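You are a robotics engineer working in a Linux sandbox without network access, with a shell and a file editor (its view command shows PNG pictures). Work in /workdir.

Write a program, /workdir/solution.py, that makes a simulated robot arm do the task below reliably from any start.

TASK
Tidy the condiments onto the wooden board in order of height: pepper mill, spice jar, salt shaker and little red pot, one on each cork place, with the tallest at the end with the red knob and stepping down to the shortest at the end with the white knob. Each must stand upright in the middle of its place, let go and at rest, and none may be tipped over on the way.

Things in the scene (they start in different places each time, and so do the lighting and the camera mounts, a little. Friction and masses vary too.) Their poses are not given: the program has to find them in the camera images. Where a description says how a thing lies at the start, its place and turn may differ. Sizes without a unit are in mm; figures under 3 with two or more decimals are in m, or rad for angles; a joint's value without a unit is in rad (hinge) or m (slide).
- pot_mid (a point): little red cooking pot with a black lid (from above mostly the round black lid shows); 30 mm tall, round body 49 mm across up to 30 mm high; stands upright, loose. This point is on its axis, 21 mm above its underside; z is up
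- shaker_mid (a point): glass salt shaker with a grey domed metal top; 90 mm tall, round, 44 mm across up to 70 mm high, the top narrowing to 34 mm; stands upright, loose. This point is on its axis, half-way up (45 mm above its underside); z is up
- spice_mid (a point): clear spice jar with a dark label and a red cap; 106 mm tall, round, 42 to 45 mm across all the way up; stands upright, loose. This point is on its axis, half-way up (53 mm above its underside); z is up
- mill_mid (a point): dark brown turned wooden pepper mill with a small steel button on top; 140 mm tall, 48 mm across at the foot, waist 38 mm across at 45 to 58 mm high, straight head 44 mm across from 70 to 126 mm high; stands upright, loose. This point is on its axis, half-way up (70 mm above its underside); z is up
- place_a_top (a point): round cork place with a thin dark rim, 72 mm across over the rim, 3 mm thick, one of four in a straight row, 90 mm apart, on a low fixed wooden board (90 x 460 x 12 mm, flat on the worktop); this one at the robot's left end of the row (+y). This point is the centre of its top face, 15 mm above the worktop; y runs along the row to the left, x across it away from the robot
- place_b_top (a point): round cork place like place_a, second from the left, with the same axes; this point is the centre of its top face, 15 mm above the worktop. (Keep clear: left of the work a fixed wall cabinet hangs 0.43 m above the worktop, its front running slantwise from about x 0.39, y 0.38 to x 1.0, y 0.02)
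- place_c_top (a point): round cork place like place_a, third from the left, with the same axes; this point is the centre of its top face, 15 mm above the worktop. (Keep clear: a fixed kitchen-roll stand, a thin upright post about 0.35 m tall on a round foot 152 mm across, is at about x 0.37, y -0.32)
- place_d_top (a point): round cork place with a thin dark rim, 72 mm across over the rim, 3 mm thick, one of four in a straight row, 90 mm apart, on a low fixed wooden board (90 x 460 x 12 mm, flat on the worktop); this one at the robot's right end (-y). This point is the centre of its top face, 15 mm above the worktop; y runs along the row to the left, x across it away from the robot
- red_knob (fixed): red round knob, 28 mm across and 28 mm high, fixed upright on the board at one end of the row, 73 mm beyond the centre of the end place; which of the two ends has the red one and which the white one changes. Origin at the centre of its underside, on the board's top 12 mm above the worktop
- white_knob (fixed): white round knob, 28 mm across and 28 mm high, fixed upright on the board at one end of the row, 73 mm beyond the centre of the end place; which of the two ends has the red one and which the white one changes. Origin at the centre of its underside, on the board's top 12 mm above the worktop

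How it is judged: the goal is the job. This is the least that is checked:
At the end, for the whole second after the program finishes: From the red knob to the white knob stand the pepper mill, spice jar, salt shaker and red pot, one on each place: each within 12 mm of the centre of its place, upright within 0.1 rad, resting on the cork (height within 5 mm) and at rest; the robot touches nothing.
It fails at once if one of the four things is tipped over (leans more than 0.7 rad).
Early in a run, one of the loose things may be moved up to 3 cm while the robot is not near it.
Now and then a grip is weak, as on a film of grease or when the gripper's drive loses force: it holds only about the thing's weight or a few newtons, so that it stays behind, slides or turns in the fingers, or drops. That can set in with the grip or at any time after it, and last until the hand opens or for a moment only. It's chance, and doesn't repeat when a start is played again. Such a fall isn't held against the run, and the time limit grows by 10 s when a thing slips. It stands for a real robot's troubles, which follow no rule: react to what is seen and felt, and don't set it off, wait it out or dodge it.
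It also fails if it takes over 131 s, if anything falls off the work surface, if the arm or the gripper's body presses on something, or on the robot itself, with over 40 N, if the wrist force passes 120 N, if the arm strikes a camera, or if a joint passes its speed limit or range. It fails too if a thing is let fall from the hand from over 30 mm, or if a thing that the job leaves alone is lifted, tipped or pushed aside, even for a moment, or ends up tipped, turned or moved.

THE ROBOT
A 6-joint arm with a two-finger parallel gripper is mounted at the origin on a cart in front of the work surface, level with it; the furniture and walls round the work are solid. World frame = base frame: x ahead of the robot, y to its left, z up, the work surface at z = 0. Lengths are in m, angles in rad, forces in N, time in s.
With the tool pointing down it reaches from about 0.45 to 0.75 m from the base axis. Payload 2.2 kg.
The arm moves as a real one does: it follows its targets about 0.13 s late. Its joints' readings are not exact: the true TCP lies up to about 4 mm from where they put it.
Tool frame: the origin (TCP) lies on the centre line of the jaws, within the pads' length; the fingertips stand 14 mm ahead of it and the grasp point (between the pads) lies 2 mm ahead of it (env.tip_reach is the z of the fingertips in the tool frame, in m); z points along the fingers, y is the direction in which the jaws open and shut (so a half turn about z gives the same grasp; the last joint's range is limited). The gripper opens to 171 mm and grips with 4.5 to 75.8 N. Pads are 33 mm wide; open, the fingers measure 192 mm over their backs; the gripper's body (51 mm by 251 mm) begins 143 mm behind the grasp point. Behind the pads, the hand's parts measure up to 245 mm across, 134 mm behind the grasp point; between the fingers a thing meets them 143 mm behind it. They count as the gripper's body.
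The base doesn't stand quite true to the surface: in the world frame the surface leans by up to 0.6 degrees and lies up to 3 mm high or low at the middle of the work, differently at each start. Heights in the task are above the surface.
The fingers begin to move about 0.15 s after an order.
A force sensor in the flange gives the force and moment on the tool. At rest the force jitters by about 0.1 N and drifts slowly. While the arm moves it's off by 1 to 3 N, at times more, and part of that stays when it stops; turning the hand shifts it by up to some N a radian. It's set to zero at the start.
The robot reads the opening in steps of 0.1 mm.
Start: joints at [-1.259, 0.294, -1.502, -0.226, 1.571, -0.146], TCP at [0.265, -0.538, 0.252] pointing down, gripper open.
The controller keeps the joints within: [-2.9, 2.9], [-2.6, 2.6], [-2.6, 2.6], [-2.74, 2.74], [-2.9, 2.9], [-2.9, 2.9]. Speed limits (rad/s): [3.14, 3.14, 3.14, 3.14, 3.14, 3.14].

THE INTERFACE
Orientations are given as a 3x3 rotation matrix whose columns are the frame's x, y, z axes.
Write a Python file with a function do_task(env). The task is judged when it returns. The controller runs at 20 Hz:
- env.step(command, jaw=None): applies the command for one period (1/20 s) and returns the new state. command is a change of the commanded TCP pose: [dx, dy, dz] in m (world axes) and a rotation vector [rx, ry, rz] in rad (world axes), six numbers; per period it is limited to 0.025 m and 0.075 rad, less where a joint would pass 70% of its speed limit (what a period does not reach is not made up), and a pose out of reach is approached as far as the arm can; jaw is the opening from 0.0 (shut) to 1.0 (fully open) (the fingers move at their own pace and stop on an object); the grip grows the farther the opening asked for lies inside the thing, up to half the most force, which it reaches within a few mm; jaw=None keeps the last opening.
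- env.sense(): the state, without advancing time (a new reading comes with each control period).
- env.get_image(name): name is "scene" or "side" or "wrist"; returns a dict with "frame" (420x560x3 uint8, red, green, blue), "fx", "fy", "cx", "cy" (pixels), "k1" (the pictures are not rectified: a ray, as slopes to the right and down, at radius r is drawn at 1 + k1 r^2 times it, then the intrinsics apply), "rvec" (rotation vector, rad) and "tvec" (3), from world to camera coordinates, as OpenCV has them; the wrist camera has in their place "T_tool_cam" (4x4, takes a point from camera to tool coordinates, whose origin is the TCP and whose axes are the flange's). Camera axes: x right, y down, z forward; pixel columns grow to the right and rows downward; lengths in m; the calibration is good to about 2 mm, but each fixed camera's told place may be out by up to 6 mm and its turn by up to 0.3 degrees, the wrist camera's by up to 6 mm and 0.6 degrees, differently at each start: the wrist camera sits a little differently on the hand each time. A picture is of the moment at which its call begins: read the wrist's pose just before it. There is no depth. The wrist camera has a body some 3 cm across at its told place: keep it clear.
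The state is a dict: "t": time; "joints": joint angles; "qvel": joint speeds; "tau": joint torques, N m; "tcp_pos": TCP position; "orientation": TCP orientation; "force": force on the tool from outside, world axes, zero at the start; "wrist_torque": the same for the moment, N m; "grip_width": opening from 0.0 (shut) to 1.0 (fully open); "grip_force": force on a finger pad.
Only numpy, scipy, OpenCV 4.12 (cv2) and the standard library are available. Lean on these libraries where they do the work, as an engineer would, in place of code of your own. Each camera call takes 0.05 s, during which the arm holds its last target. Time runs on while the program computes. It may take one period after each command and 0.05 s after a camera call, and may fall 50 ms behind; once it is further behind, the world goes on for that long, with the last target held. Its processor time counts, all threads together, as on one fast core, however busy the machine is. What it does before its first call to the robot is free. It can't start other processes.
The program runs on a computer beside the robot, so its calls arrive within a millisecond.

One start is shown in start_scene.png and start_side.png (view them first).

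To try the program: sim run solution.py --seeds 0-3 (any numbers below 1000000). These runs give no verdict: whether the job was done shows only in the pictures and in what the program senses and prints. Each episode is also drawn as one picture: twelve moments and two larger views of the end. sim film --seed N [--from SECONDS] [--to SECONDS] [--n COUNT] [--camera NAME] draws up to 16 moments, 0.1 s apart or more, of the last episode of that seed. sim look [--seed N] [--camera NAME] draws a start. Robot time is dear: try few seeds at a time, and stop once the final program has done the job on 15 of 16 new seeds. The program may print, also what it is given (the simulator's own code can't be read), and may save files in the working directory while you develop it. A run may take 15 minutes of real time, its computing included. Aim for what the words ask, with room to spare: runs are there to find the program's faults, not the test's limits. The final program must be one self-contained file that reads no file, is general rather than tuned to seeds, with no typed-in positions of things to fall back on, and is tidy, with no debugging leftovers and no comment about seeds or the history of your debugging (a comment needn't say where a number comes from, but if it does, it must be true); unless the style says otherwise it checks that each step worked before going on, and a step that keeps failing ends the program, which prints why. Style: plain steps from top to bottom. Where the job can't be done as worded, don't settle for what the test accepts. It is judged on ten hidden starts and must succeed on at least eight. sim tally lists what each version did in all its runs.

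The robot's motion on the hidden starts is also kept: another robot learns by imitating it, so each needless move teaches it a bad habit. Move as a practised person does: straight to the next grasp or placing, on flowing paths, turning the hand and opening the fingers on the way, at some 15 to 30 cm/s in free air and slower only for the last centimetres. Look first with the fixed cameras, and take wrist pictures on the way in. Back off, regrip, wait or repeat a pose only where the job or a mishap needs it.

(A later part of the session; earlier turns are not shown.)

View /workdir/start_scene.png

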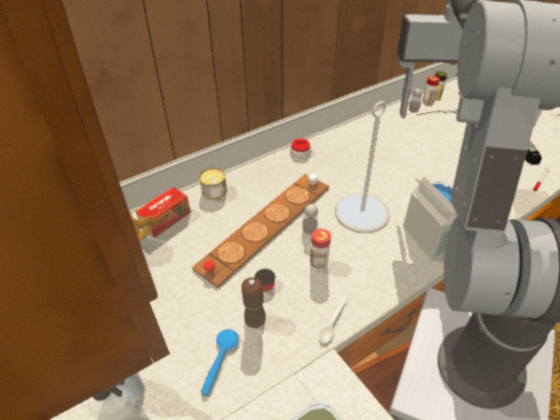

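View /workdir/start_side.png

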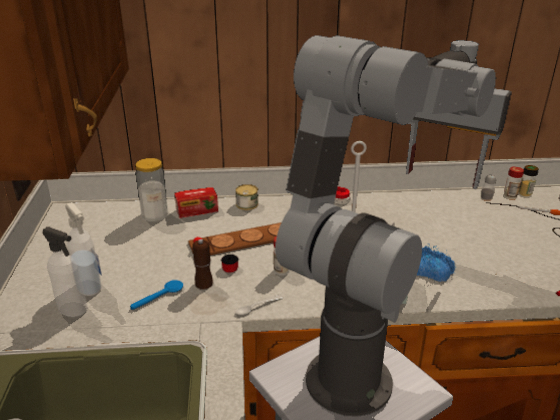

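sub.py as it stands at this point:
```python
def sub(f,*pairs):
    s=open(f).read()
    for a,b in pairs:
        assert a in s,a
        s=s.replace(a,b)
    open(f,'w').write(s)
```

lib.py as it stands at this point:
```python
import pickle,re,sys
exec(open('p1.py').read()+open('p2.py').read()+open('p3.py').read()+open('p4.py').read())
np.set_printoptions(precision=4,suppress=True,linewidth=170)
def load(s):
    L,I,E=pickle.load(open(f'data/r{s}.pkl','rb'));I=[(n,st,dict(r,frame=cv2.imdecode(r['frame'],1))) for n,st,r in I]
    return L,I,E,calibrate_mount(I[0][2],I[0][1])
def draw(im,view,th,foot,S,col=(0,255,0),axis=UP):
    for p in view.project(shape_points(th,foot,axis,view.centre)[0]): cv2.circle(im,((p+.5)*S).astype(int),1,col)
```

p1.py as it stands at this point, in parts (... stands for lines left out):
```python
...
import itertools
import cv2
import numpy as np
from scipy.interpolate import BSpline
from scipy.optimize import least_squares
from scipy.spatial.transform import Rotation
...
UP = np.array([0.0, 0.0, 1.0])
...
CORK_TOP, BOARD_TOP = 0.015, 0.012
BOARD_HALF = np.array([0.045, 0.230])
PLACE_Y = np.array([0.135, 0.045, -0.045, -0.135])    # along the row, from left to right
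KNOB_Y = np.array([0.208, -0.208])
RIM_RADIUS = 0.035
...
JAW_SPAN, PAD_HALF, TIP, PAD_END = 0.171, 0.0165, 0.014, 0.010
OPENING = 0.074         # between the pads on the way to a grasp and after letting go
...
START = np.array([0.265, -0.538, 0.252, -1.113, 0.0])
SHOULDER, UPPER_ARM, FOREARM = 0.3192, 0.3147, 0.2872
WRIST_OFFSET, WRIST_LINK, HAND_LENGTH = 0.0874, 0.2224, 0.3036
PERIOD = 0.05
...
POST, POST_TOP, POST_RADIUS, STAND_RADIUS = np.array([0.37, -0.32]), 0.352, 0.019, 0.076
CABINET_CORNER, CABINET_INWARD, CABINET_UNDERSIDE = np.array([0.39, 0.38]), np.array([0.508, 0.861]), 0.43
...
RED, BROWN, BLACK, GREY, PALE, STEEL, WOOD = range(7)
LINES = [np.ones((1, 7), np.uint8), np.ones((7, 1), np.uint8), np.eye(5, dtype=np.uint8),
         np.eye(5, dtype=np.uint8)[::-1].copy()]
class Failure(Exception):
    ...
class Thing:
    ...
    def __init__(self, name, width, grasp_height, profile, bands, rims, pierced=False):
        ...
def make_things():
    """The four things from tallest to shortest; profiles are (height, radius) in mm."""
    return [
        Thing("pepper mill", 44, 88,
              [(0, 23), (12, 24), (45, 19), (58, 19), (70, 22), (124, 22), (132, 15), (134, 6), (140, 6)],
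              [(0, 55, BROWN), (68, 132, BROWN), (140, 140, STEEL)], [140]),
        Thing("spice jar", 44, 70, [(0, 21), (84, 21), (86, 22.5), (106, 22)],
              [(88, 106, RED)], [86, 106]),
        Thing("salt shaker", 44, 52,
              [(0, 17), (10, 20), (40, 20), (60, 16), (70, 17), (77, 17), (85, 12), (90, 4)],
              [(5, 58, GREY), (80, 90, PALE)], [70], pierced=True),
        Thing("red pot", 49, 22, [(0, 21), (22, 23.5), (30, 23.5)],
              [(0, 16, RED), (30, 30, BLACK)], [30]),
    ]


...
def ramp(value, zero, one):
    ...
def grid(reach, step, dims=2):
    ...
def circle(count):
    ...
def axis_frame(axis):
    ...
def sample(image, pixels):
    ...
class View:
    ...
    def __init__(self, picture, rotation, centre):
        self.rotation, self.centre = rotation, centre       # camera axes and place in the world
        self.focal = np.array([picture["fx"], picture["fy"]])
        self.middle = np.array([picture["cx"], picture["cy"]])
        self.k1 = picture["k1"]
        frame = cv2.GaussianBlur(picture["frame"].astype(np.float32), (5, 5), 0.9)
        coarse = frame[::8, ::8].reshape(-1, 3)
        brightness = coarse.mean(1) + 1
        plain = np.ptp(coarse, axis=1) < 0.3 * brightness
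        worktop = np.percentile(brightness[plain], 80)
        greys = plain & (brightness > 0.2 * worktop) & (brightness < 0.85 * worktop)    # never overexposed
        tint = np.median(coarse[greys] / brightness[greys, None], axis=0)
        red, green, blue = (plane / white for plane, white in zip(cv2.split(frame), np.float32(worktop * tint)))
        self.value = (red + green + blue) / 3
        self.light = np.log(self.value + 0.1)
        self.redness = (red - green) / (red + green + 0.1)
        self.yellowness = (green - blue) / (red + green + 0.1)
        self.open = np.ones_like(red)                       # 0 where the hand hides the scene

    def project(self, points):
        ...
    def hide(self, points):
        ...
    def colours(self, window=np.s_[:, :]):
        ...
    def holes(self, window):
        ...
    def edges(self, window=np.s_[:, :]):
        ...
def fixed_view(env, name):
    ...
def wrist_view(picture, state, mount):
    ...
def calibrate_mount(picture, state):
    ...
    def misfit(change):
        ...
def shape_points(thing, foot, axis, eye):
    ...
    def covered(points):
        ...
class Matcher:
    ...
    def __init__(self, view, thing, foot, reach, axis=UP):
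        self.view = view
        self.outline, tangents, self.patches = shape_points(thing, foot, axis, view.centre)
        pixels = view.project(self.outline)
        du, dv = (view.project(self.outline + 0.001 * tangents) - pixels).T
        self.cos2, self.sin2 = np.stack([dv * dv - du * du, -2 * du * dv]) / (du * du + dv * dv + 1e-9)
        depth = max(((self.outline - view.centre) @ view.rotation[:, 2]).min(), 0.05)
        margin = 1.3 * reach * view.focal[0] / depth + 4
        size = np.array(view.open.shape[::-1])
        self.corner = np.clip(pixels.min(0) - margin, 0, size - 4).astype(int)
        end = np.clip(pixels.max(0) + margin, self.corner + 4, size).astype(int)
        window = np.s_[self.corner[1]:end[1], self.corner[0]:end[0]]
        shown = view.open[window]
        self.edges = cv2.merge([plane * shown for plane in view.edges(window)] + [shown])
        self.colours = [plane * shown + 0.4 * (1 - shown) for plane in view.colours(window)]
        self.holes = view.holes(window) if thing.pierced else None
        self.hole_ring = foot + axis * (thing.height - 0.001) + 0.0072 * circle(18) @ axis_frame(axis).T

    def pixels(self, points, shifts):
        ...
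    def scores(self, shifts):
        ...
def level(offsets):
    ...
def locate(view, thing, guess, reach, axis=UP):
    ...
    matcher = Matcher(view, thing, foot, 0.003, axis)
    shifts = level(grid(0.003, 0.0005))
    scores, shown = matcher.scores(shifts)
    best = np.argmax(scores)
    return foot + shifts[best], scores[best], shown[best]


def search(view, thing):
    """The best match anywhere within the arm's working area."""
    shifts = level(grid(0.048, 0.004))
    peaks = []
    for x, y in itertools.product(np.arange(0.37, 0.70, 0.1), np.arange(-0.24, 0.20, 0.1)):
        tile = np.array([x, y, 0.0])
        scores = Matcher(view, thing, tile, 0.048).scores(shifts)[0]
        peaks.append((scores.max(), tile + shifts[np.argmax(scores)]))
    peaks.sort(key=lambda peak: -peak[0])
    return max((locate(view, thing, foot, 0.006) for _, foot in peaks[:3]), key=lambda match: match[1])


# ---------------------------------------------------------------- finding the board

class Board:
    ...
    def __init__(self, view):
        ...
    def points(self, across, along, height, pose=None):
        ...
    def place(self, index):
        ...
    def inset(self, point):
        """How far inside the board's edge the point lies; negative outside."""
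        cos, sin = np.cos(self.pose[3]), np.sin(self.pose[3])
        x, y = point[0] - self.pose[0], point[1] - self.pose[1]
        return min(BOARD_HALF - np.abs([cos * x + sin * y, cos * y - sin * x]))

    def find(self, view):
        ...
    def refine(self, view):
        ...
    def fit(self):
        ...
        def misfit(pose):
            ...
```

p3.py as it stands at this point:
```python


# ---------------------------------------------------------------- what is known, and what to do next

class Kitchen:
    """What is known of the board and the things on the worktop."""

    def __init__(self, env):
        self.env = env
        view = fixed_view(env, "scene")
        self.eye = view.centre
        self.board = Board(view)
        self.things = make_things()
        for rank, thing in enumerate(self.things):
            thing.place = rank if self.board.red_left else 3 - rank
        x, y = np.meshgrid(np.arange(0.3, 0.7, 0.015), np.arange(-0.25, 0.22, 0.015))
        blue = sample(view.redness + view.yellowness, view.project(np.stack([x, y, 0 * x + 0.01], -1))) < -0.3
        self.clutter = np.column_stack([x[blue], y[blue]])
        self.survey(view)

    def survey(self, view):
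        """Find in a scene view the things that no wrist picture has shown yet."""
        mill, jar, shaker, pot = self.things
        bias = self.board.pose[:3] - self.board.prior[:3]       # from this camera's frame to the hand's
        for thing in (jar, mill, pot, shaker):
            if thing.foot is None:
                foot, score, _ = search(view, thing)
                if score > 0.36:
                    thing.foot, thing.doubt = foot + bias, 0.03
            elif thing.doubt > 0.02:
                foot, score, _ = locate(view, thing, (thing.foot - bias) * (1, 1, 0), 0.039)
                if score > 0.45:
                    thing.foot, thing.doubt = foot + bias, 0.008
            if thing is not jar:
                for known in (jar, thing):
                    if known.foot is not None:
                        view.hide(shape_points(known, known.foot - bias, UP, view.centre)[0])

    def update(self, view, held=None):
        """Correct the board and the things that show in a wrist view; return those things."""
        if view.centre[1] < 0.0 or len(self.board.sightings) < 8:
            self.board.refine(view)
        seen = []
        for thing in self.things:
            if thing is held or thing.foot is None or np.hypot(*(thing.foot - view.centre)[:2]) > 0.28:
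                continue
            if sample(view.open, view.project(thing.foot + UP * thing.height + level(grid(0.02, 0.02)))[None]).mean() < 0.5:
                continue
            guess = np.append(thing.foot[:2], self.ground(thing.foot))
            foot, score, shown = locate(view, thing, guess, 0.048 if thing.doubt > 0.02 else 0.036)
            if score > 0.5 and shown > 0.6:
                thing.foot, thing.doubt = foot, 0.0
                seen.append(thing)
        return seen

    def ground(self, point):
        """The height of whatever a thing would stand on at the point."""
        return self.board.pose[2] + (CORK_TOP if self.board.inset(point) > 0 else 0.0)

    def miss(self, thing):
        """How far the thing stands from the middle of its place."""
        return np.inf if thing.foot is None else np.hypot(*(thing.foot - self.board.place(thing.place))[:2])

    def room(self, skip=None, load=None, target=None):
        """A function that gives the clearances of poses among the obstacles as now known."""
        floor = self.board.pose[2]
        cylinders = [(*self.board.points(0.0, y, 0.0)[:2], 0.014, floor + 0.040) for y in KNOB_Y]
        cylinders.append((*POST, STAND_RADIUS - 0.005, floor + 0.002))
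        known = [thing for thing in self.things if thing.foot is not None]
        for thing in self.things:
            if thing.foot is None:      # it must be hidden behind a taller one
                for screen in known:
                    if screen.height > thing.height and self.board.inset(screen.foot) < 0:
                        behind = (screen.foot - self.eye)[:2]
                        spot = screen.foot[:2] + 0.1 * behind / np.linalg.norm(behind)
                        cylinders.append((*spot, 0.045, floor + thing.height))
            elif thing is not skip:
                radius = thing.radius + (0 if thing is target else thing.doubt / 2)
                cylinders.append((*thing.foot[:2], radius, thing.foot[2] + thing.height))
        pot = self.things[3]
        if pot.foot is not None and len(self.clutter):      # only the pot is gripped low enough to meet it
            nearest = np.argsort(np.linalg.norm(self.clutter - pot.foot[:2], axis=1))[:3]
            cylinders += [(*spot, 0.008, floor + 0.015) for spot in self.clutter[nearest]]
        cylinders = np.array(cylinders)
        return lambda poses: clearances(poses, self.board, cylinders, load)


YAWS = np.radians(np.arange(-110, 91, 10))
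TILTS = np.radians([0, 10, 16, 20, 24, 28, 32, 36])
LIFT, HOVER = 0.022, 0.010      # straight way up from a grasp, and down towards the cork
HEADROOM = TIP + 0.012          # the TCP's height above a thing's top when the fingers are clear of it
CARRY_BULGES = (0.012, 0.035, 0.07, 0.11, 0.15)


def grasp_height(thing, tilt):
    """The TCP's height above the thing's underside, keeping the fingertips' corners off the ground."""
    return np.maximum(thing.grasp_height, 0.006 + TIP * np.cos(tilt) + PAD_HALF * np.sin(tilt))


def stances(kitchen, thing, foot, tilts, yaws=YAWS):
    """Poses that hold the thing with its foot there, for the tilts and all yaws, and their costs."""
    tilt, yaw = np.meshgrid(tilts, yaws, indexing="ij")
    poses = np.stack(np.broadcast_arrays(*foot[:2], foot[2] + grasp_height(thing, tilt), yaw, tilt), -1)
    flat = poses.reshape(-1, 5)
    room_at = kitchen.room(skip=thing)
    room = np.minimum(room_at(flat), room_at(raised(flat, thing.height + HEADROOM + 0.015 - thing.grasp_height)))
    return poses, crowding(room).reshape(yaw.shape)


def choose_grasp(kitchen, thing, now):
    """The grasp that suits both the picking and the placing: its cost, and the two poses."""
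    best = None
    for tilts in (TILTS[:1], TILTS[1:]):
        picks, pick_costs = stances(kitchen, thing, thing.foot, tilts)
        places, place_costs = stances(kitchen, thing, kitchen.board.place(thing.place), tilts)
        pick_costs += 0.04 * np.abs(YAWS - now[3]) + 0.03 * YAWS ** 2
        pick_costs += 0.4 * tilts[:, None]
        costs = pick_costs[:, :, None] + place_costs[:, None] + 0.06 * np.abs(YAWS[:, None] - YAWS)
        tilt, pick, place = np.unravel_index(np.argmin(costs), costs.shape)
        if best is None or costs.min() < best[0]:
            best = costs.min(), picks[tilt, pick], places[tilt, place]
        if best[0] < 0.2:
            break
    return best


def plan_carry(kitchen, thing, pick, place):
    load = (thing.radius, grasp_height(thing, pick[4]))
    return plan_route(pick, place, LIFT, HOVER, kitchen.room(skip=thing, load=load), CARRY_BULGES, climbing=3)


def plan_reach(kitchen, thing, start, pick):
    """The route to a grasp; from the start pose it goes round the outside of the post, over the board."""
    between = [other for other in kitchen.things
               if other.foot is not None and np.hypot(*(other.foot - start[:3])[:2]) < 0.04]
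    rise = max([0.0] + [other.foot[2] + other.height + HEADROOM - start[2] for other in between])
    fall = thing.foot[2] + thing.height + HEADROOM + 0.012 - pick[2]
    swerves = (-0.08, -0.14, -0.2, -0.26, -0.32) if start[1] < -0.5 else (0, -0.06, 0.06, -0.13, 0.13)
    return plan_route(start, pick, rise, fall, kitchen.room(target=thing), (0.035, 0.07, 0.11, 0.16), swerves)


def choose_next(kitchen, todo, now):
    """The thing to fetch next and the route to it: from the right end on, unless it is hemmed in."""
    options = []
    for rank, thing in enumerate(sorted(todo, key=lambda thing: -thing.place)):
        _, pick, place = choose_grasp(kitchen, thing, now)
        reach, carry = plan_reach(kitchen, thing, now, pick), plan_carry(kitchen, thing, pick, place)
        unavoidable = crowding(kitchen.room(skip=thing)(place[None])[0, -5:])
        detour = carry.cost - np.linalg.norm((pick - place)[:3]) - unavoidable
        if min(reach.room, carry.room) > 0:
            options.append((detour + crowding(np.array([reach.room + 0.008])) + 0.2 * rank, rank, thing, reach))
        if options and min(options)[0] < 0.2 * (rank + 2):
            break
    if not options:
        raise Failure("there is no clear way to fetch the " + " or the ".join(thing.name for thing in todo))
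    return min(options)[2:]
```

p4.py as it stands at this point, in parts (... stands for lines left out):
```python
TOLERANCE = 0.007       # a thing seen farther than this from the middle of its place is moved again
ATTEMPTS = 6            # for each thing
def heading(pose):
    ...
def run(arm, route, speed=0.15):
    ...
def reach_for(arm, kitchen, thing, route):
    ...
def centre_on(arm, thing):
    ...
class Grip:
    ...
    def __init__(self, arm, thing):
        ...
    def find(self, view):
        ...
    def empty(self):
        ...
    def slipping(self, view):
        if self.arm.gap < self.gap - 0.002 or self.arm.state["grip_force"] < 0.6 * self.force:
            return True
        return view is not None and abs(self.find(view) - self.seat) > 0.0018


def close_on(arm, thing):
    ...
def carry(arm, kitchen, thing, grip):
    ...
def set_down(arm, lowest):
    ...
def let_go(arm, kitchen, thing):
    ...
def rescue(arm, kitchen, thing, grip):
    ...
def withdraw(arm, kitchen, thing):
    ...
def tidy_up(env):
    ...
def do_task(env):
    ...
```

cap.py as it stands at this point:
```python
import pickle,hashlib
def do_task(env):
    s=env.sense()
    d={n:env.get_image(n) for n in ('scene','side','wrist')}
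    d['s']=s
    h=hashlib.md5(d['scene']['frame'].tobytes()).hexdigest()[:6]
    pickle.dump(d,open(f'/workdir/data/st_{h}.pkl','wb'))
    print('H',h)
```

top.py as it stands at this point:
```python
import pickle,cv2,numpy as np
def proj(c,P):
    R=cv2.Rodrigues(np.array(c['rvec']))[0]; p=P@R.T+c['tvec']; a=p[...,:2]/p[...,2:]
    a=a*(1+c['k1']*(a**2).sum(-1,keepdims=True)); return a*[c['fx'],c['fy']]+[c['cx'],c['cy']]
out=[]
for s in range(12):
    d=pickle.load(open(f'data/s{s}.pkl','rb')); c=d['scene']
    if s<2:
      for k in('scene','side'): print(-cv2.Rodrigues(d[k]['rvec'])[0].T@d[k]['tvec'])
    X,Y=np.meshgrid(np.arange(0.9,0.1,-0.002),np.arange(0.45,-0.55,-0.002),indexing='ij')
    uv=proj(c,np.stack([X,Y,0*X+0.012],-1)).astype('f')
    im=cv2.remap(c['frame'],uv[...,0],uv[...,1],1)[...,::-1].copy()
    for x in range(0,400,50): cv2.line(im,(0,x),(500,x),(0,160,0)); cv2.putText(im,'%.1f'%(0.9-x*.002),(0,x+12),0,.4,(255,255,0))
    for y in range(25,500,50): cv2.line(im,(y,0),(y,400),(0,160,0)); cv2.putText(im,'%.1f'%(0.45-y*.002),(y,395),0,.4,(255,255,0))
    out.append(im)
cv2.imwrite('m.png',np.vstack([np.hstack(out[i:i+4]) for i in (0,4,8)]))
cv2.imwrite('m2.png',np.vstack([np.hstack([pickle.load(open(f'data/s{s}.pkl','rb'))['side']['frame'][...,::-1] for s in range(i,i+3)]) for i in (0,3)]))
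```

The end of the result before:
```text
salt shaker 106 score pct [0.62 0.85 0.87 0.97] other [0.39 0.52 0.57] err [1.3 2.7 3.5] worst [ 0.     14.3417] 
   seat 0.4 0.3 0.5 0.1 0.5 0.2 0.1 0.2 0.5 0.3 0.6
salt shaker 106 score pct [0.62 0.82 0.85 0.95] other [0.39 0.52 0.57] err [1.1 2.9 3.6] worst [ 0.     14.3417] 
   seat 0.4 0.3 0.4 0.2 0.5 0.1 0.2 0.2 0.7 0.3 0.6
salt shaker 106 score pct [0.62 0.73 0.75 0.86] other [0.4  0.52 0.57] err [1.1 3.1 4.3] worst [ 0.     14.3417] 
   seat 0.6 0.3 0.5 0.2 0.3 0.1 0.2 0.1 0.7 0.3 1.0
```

```bash
cd /workdir; export OMP_NUM_THREADS=1; python3 - <<'E'
from sub import sub
sub('p1.py',("0.0072 * circle","0.006 * circle"),('"pepper mill", 44, 88','"pepper mill", 44, 80'),('"spice jar", 44, 70','"spice jar", 44, 60'),('"salt shaker", 44, 52','"salt shaker", 42, 47'))
sub('p3.py',("if score > 0.5 and shown > 0.6:","if score > (0.62 if thing.pierced else 0.55) and shown > 0.6:"))
sub('p4.py',("""self.arm.gap < self.gap - 0.002 or self.arm.state["grip_force"] < 0.6 * self.force""","""abs(self.arm.gap - self.gap) > 0.0008 or self.arm.state["grip_force"] < 0.75 * self.force"""))
E
sim run cap.py --seeds 14-43 > o.txt; python3 - <<'E'
import re,os
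t=open('o.txt').read()
for s,h in re.findall(r'seed (\d+):.*?H (\w+)',t,re.S): os.rename(f'data/st_{h}.pkl',f'data/s{s}.pkl')
E
cat > t8.py <<'E'
from lib import *
import time
class Env:
    def __init__(s,d):s.d=d
    def get_image(s,n):return s.d[n]
_l=locate;log=[]
import lib
def loc(*a,**k):
    r=_l(*a,**k);log.append((a[1].name,r));return r
lib.locate=loc;o=[];M=[]
for s in range(44):
    d=pickle.load(open(f'data/s{s}.pkl','rb'));log.clear();t=time.time();k=Kitchen(Env(d));t=time.time()-t;X=[]
    M.append((calibrate_mount(d['wrist'],d['s'])-d['wrist']['T_tool_cam'])[:3,3])
    v=fixed_view(Env(d),'scene');im=cv2.resize(d['scene']['frame'][...,::-1],None,fx=1.3,fy=1.3,interpolation=2)
    for th in k.things:
        r=sorted([r for n,r in log if n==th.name],key=lambda r:-r[1]);sec=[q[1] for q in r if np.linalg.norm(q[0]-r[0][0])>.02]
        X.append(f'{r[0][1]:.2f}/{sec[0] if sec else 0:.2f}')
        if th.foot is not None:
            for p in v.project(shape_points(th,th.foot,UP,v.centre)[0]): cv2.circle(im,((p+.5)*1.3).astype(int),0,(0,255,0))
    for i in range(4):cv2.circle(im,((v.project(k.board.place(i))+.5)*1.3).astype(int),2,(255,0,0) if k.things[0].place!=i else (0,0,0),-1)
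    print(s,*X,k.board.pose[[0,1,3]],len(k.clutter),round(t,2))
    im=im[200:480,200:480].copy();cv2.putText(im,str(s),(2,15),0,.5,(0,255,255));o.append(im)
o=o[14:]
cv2.imwrite('m.png',np.vstack([np.hstack(o[i:i+6]) for i in range(0,30,6)]));print(np.mean(M,0),np.linalg.norm(M,axis=1).max())
E
python3 t8.py
```

View /workdir/m.png

```text
0 0.65/0.20 0.77/0.30 0.76/0.00 0.61/0.16 [ 0.6089 -0.2101 -0.42  ] 10 0.73
1 0.87/0.24 0.69/0.30 0.69/0.27 0.56/0.17 [ 0.5914 -0.2395 -0.42  ] 10 0.78
2 0.69/0.31 0.76/0.38 0.68/0.25 0.70/0.21 [ 0.5654 -0.2795 -0.6   ] 11 0.64
3 0.73/0.25 0.85/0.35 0.76/0.18 0.89/0.19 [ 0.5817 -0.209  -0.34  ] 11 0.68
4 0.60/0.35 0.76/0.29 0.72/0.25 0.74/0.20 [ 0.5842 -0.3003 -0.48  ] 10 1.07
5 0.73/0.30 0.90/0.37 0.75/0.21 0.80/0.17 [ 0.6291 -0.243  -0.38  ] 11 1.11
6 0.69/0.20 0.82/0.15 0.75/0.29 0.74/0.17 [ 0.6178 -0.2698 -0.4   ] 10 0.7
7 0.72/0.25 0.83/0.28 0.77/0.40 0.75/0.19 [ 0.6068 -0.2018 -0.38  ] 10 0.87
8 0.65/0.27 0.80/0.27 0.69/0.24 0.66/0.00 [ 0.5724 -0.2593 -0.4   ] 11 0.65
9 0.73/0.28 0.88/0.40 0.72/0.27 0.75/0.17 [ 0.634  -0.2115 -0.28  ] 11 0.68
10 0.65/0.24 0.78/0.34 0.62/0.21 0.54/0.16 [ 0.5954 -0.258  -0.46  ] 10 0.75
11 0.53/0.16 0.64/0.00 0.63/0.33 0.76/0.15 [ 0.5961 -0.2449 -0.38  ] 10 0.68
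12 0.97/0.30 0.70/0.35 0.71/0.22 0.84/0.19 [ 0.5789 -0.1868 -0.34  ] 9 1.03
13 0.77/0.26 0.87/0.36 0.75/0.00 0.76/0.21 [ 0.5908 -0.1867 -0.32  ] 10 0.7
14 0.56/0.13 0.61/0.24 0.44/0.44 0.47/0.19 [ 0.5733 -0.2109 -0.24  ] 8 0.97
15 0.82/0.26 0.81/0.38 0.79/0.00 0.78/0.17 [ 0.5829 -0.2503 -0.6   ] 10 1.13
16 0.83/0.25 0.89/0.38 0.76/0.50 0.88/0.00 [ 0.5987 -0.2334 -0.48  ] 9 1.11
17 0.98/0.20 0.82/0.39 0.61/0.23 0.81/0.17 [ 0.5823 -0.3128 -0.56  ] 10 1.13
18 0.70/0.22 0.75/0.26 0.76/0.00 0.58/0.20 [ 0.639  -0.1796 -0.28  ] 10 0.77
19 0.93/0.21 0.82/0.37 0.71/0.23 0.71/0.19 [ 0.5896 -0.2763 -0.54  ] 10 0.63
20 0.88/0.17 0.62/0.33 0.43/0.38 0.86/0.15 [ 0.564  -0.2066 -0.24  ] 10 0.63
21 0.76/0.21 0.78/0.36 0.74/0.31 0.84/0.18 [ 0.5964 -0.2282 -0.4   ] 10 0.64
22 0.51/0.26 0.66/0.18 0.74/0.25 0.38/0.18 [ 0.5958 -0.2757 -0.4   ] 10 0.99
23 0.66/0.26 0.59/0.33 0.45/0.29 0.76/0.15 [ 0.603  -0.2943 -0.48  ] 10 0.85
24 0.87/0.28 0.76/0.34 0.70/0.40 0.72/0.00 [ 0.5763 -0.2572 -0.44  ] 11 0.71
25 0.79/0.27 0.76/0.34 0.53/0.31 0.75/0.00 [ 0.5393 -0.3262 -0.46  ] 10 0.99
26 0.91/0.29 0.80/0.37 0.70/0.44 0.77/0.21 [ 0.6034 -0.2681 -0.4   ] 9 0.72
27 0.77/0.28 0.81/0.39 0.72/0.67 0.82/0.21 [ 0.5545 -0.2439 -0.34  ] 9 0.61
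28 0.59/0.22 0.84/0.13 0.74/0.28 0.31/0.17 [ 0.5939 -0.2379 -0.58  ] 11 0.65
29 0.85/0.23 0.77/0.41 0.71/0.19 0.78/0.16 [ 0.6322 -0.1935 -0.22  ] 10 0.65
30 0.73/0.26 0.81/0.37 0.67/0.46 0.88/0.17 [ 0.596  -0.2568 -0.28  ] 11 0.62
31 0.53/0.22 0.65/0.16 0.70/0.31 0.50/0.16 [ 0.6048 -0.2525 -0.32  ] 9 0.63
32 0.78/0.17 0.83/0.38 0.76/0.41 0.89/0.20 [ 0.6114 -0.2086 -0.26  ] 10 0.59
33 0.66/0.18 0.72/0.24 0.67/0.23 0.62/0.16 [ 0.6249 -0.2306 -0.34  ] 10 0.59
34 0.69/0.26 0.75/0.15 0.66/0.00 0.50/0.19 [ 0.5792 -0.25   -0.46  ] 10 0.61
35 0.77/0.22 0.76/0.42 0.77/0.17 0.80/0.19 [ 0.5889 -0.2238 -0.3   ] 11 0.63
36 0.87/0.32 0.83/0.37 0.53/0.24 0.87/0.19 [ 0.5419 -0.3074 -0.46  ] 10 1.03
37 0.70/0.31 0.69/0.15 0.73/0.39 0.33/0.17 [ 0.565  -0.2698 -0.46  ] 9 0.67
38 0.81/0.38 0.79/0.29 0.77/0.20 0.67/0.19 [ 0.5653 -0.3166 -0.38  ] 10 0.65
39 0.53/0.20 0.68/0.20 0.72/0.37 0.52/0.19 [ 0.637  -0.2189 -0.32  ] 10 0.64
40 0.55/0.24 0.86/0.34 0.52/0.22 0.81/0.20 [ 0.5994 -0.1773 -0.38  ] 10 0.61
41 0.67/0.16 0.85/0.34 0.73/0.21 0.69/0.19 [ 0.6171 -0.2717 -0.4   ] 10 1.02
42 0.84/0.26 0.86/0.37 0.64/0.30 0.89/0.17 [ 0.6057 -0.2473 -0.4   ] 10 1.16
43 0.80/0.28 0.67/0.23 0.70/0.32 0.42/0.15 [ 0.5437 -0.2823 -0.36  ] 8 0.95
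[-0.001   0.0002  0.0006] 0.008636008872656104
```

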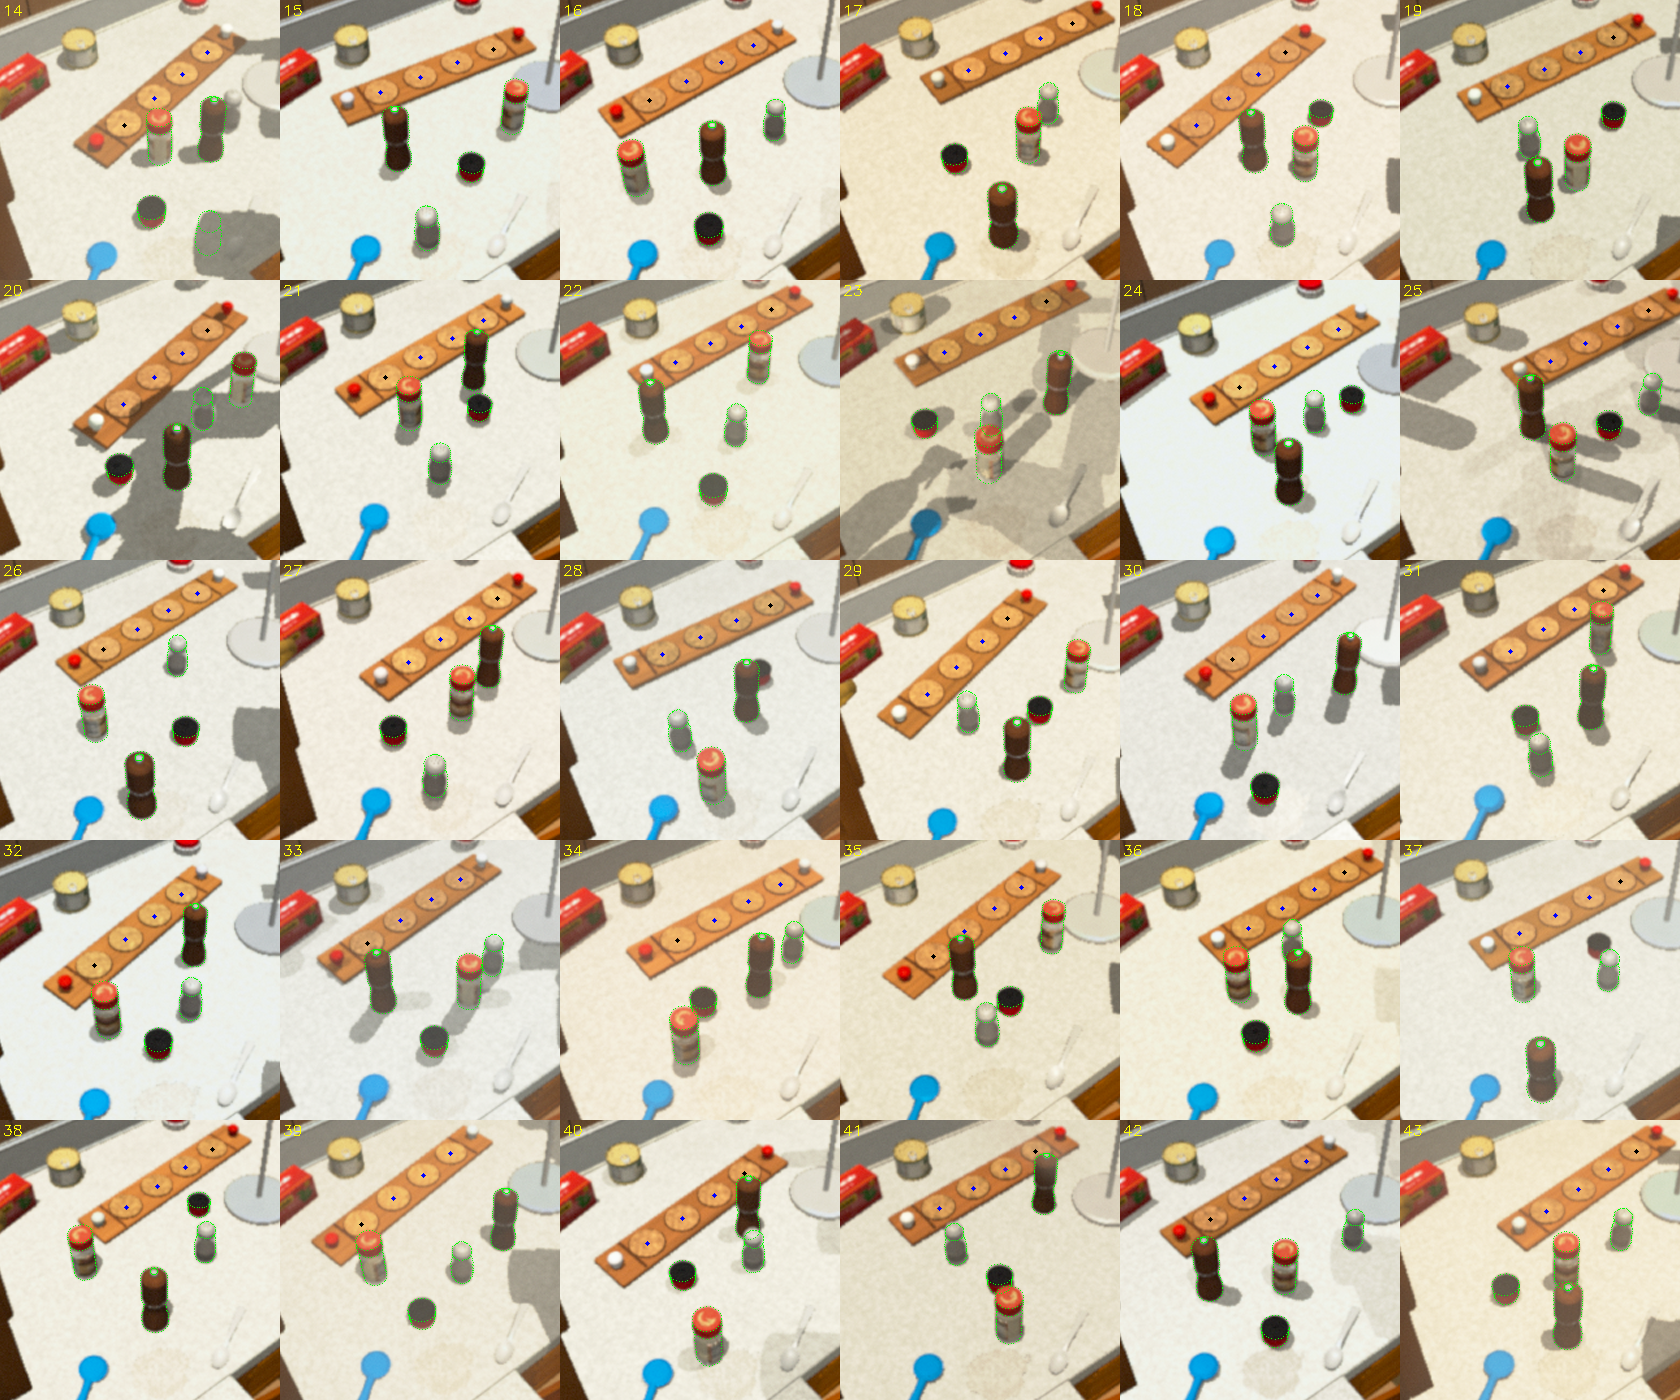

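```bash
cd /workdir; export OMP_NUM_THREADS=1; python3 - <<'E'
from sub import sub
sub('p1.py',("""        coarse = frame[::8, ::8].reshape(-1, 3)
""","""        frame = np.maximum(frame - np.float32(0.8 * np.percentile(frame[::4, ::4].mean(2), 0.3)), 0)    # haze
        coarse = frame[::8, ::8].reshape(-1, 3)
"""),
("""def search(view, thing):
    \"\"\"The best match anywhere within the arm's working area.\"\"\"
    shifts = level(grid(0.048, 0.004))
    peaks = []
    for x, y in itertools.product(np.arange(0.37, 0.70, 0.1), np.arange(-0.24, 0.20, 0.1)):
        tile = np.array([x, y, 0.0])
        scores = Matcher(view, thing, tile, 0.048).scores(shifts)[0]
        peaks.append((scores.max(), tile + shifts[np.argmax(scores)]))
""","""def search(view, thing, allowed):
    \"\"\"The best match anywhere on the worktop where the function allowed lets the thing stand.\"\"\"
    shifts = level(grid(0.048, 0.004))
    peaks = []
    for x, y in itertools.product(np.arange(0.39, 0.70, 0.1), np.arange(-0.33, 0.20, 0.1)):
        tile = np.array([x, y, 0.0])
        spots = shifts[allowed(tile + shifts)]
        if len(spots):
            scores = Matcher(view, thing, tile, 0.048).scores(spots)[0]
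            peaks.append((scores.max(), tile + spots[np.argmax(scores)]))
"""),
("""        x, y = point[0] - self.pose[0], point[1] - self.pose[1]
        return min(BOARD_HALF - np.abs([cos * x + sin * y, cos * y - sin * x]))
""","""        x, y = point[..., 0] - self.pose[0], point[..., 1] - self.pose[1]
        return np.minimum(BOARD_HALF[0] - np.abs(cos * x + sin * y), BOARD_HALF[1] - np.abs(cos * y - sin * x))

    def before(self, point):
        \"\"\"Whether the point lies on the robot's side of the row.\"\"\"
        return (point[..., :2] - self.pose[:2]) @ (np.cos(self.pose[3]), np.sin(self.pose[3])) < 0
"""))
sub('p3.py',("search(view, thing)","search(view, thing, self.free)"),("    def ground(",'''    def free(self, spots):
        """Which spots a loose thing could stand on: within reach, before the board, off the roll stand."""
        distance = np.linalg.norm(spots[:, :2], axis=1)
        return ((distance > 0.37) & (distance < 0.70) & self.board.before(spots) & (self.board.inset(spots) < -0.015)
                & (np.linalg.norm(spots[:, :2] - POST, axis=1) > STAND_RADIUS + 0.01))

    def ground('''))
sub('t8.py',("""X.append(f'{r[0][1]:.2f}/{sec[0] if sec else 0:.2f}')""","""X.append(f'{r[0][1]:.2f}/{sec[0] if sec else 0:.2f}'+(str([q[0][:2] for q in r]) if sec and sec[0]>.45 else ''))"""))
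E
python3 t8.py;  python3 bench.py 0 1 2 3 4 5 6 7
```

View /workdir/m.png

```text
0 0.73/0.22 0.85/0.34 0.80/0.22 0.84/0.18 [ 0.6089 -0.2101 -0.42  ] 11 0.92
1 0.67/0.26 0.73/0.61[array([ 0.4385, -0.1165]), array([0.4665, 0.03  ]), array([0.472 , 0.0185])] 0.72/0.27 0.55/0.19 [ 0.5914 -0.2395 -0.42  ] 10 0.62
2 0.65/0.13 0.78/0.46[array([0.4325, 0.065 ]), array([ 0.4885, -0.0095]), array([ 0.3725, -0.1085])] 0.71/0.26 0.73/0.22 [ 0.5654 -0.2795 -0.6   ] 11 1.05
3 0.70/0.30 0.89/0.55[array([ 0.466 , -0.0965]), array([ 0.398 , -0.1765]), array([ 0.398 , -0.1765])] 0.78/0.19 0.83/0.20 [ 0.5836 -0.2096 -0.34  ] 11 0.91
4 0.78/0.26 0.83/0.34 0.74/0.16 0.93/0.21 [ 0.5842 -0.3003 -0.48  ] 10 0.79
5 0.59/0.33 0.93/0.56[array([0.438, 0.103]), array([0.438, 0.103]), array([ 0.6005, -0.012 ])] 0.76/0.38 0.78/0.00 [ 0.6291 -0.243  -0.38  ] 11 0.62
6 0.78/0.31 0.86/0.00 0.78/0.19 0.90/0.17 [ 0.6178 -0.2698 -0.4   ] 11 0.64
7 0.74/0.29 0.91/0.31 0.79/0.00 0.81/0.23 [ 0.6068 -0.2018 -0.38  ] 10 0.86
8 0.75/0.00 0.87/0.34 0.71/0.34 0.93/0.19 [ 0.5724 -0.2593 -0.4   ] 11 0.61
9 0.61/0.30 0.90/0.56[array([0.445, 0.103]), array([ 0.378 , -0.1705]), array([ 0.38 , -0.173])] 0.74/0.28 0.75/0.19 [ 0.6342 -0.2127 -0.3   ] 11 0.61
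10 0.75/0.29 0.85/0.37 0.66/0.30 0.77/0.17 [ 0.5954 -0.258  -0.46  ] 10 0.58
11 0.53/0.21 0.67/0.48[array([ 0.417 , -0.0985]), array([0.6655, 0.2165]), array([0.472, 0.027])] 0.67/0.25 0.81/0.20 [ 0.5979 -0.2456 -0.38  ] 11 0.59
12 0.94/0.19 0.76/0.54[array([ 0.4425, -0.2235]), array([ 0.4425, -0.2235]), array([0.412, 0.121])] 0.73/0.38 0.83/0.00 [ 0.5789 -0.1868 -0.34  ] 11 0.58
13 0.69/0.29 0.91/0.59[array([0.415 , 0.1025]), array([ 0.5455, -0.019 ]), array([ 0.389 , -0.0725])] 0.78/0.21 0.78/0.27 [ 0.5927 -0.1873 -0.32  ] 10 0.63
14 0.73/0.00 0.70/0.30 0.48/0.41 0.85/0.20 [ 0.5752 -0.2114 -0.24  ] 11 0.7
15 0.56/0.30 0.86/0.60[array([ 0.3935, -0.186 ]), array([ 0.3935, -0.186 ]), array([ 0.5445, -0.0115])] 0.81/0.23 0.78/0.21 [ 0.5829 -0.2503 -0.6   ] 10 0.7
16 0.83/0.30 0.93/0.54[array([0.5855, 0.0625]), array([ 0.4735, -0.013 ]), array([0.407 , 0.1375])] 0.77/0.50[array([ 0.4105, -0.1505]), array([ 0.417, -0.173]), array([ 0.6525, -0.0005])] 0.81/0.23 [ 0.6004 -0.2343 -0.48  ] 9 0.66
17 0.85/0.35 0.86/0.58[array([ 0.4615, -0.0625]), array([0.429 , 0.1105]), array([0.5355, 0.0625])] 0.63/0.24 0.67/0.16 [ 0.5857 -0.3149 -0.56  ] 11 0.65
18 0.75/0.25 0.83/0.31 0.80/0.28 0.66/0.23 [ 0.639  -0.1796 -0.28  ] 10 0.62
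19 0.66/0.31 0.84/0.61[array([ 0.441, -0.022]), array([ 0.441 , -0.0215]), array([0.469, 0.063])] 0.73/0.34 0.70/0.00 [ 0.5906 -0.2746 -0.54  ] 10 0.61
20 0.91/0.00 0.67/0.60[array([ 0.403 , -0.1925]), array([0.4355, 0.0285]), array([0.4355, 0.0285])] 0.47/0.39 0.82/0.17 [ 0.5635 -0.2086 -0.24  ] 10 0.53
21 0.61/0.16 0.82/0.61[array([ 0.557 , -0.0395]), array([ 0.491, -0.183]), array([ 0.491, -0.183])] 0.76/0.65[array([0.452 , 0.0435]), array([0.4425, 0.0685]), array([ 0.5435, -0.0005])] 0.80/0.19 [ 0.5982 -0.229  -0.4   ] 11 0.62
22 0.71/0.16 0.76/0.30 0.77/0.23 0.73/0.18 [ 0.595  -0.2776 -0.4   ] 10 0.64
23 0.71/0.22 0.64/0.35 0.49/0.40 0.80/0.20 [ 0.603  -0.2943 -0.48  ] 10 0.66
24 0.70/0.27 0.79/0.61[array([ 0.528 , -0.0325]), array([0.4425, 0.0435]), array([0.4425, 0.0435])] 0.72/0.31 0.75/0.21 [ 0.5763 -0.2572 -0.44  ] 12 0.62
25 0.74/0.29 0.80/0.55[array([0.462, 0.012]), array([0.462, 0.013]), array([ 0.5485, -0.041 ])] 0.56/0.33 0.77/0.17 [ 0.5408 -0.3273 -0.48  ] 10 0.62
26 0.84/0.33 0.84/0.56[array([0.572 , 0.0355]), array([0.429 , 0.1385]), array([0.4015, 0.0355])] 0.72/0.19 0.78/0.22 [ 0.6034 -0.2681 -0.4   ] 10 0.64
27 0.71/0.29 0.87/0.56[array([ 0.46 , -0.059]), array([ 0.442, -0.15 ]), array([ 0.442, -0.15 ])] 0.75/0.67[array([0.434 , 0.1085]), array([0.4255, 0.1305]), array([0.4355, 0.103 ])] 0.81/0.22 [ 0.5545 -0.2439 -0.34  ] 9 0.6
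28 0.72/0.27 0.90/0.00 0.77/0.29 0.37/0.18 [ 0.5955 -0.239  -0.58  ] 12 0.91
29 0.75/0.00 0.81/0.59[array([ 0.4065, -0.207 ]), array([0.4375, 0.0245]), array([0.4375, 0.0245])] 0.74/0.32 0.75/0.18 [ 0.6322 -0.1935 -0.22  ] 10 0.83
30 0.68/0.29 0.86/0.64[array([0.5205, 0.0265]), array([0.5205, 0.0265]), array([ 0.4085, -0.1705])] 0.69/0.48[array([ 0.4895, -0.069 ]), array([ 0.491, -0.073]), array([ 0.3925, -0.0925])] 0.86/0.00 [ 0.596  -0.2568 -0.28  ] 11 0.62
31 0.72/0.00 0.75/0.24 0.73/0.32 0.78/0.00 [ 0.6048 -0.2525 -0.32  ] 10 0.63
32 0.74/0.18 0.87/0.56[array([0.5555, 0.0295]), array([ 0.4855, -0.1865]), array([ 0.4855, -0.1865])] 0.77/0.00 0.89/0.24 [ 0.6114 -0.2086 -0.26  ] 11 0.67
33 0.76/0.23 0.82/0.30 0.70/0.30 0.92/0.19 [ 0.6256 -0.2288 -0.34  ] 10 0.95
34 0.78/0.30 0.84/0.15 0.68/0.25 0.67/0.22 [ 0.5792 -0.25   -0.46  ] 10 0.63
35 0.76/0.25 0.80/0.60[array([ 0.4315, -0.225 ]), array([ 0.538 , -0.0515]), array([ 0.538 , -0.0515])] 0.79/0.29 0.78/0.18 [ 0.5889 -0.2238 -0.3   ] 11 0.59
36 0.84/0.35 0.87/0.57[array([ 0.549, -0.041]), array([ 0.4405, -0.058 ]), array([ 0.4405, -0.058 ])] 0.54/0.20 0.83/0.24 [ 0.5419 -0.3074 -0.46  ] 10 0.6
37 0.87/0.37 0.77/0.16 0.63/0.23 0.54/0.19 [ 0.565  -0.2698 -0.46  ] 10 0.61
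38 0.82/0.26 0.82/0.56[array([ 0.6185, -0.0165]), array([0.45  , 0.0375]), array([0.646 , 0.2065])] 0.79/0.28 0.69/0.19 [ 0.5653 -0.3166 -0.38  ] 11 0.94
39 0.71/0.15 0.75/0.27 0.74/0.35 0.86/0.20 [ 0.637  -0.2189 -0.32  ] 10 1.07
40 0.54/0.27 0.90/0.47[array([0.451, 0.109]), array([0.4505, 0.113 ]), array([ 0.4875, -0.164 ])] 0.53/0.32 0.80/0.20 [ 0.5994 -0.1773 -0.38  ] 10 1.05
41 0.69/0.21 0.88/0.39 0.75/0.21 0.65/0.21 [ 0.6188 -0.2715 -0.42  ] 10 0.73
42 0.73/0.27 0.90/0.60[array([ 0.462, -0.047]), array([0.5775, 0.023 ]), array([0.5775, 0.023 ])] 0.66/0.32 0.84/0.17 [ 0.6089 -0.2495 -0.42  ] 11 0.63
43 0.89/0.55[array([0.4345, 0.0765]), array([0.4545, 0.0355]), array([ 0.4865, -0.028 ])] 0.76/0.31 0.74/0.00 0.75/0.17 [ 0.543  -0.2823 -0.34  ] 9 0.63
[-0.0011  0.0002  0.0008] 0.008661266103592587
pepper mill 46 score pct [0.8  0.82 0.84 0.96] other [0.2  0.29 0.32] err [1.1 1.8 2.5] worst [0.     7.3417] 
   seat 0.4 0.5 0.2 0.2 0.3 0.7 0.6 0.3
spice jar 75 score pct [0.71 0.73 0.79 0.86] other [0.31 0.43 0.45] err [1.1 2.2 2.7] worst [3.    8.825] 
   seat 0.7 0.2 0.1 0.2 0.3 0.4 0.1 0.4 0.5
salt shaker 106 score pct [0.64 0.82 0.91 1.01] other [0.39 0.53 0.57] err [1.1 2.7 3.6] worst [ 0.     14.3417] 
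   seat 0.4 0.3 0.5 0.2 0.5 0.1 0.2 0.2 0.6 0.3 0.5
red pot 127 score pct [0.14 0.24 0.67 0.99] other [0.23 0.38 0.41] err [ 1.1  3.8 49.9] worst [ 1.     12.3667] 
   seat 0.3 0.6 0.3 0.3 0.3 0.5 0.2 0.3 0.3
```

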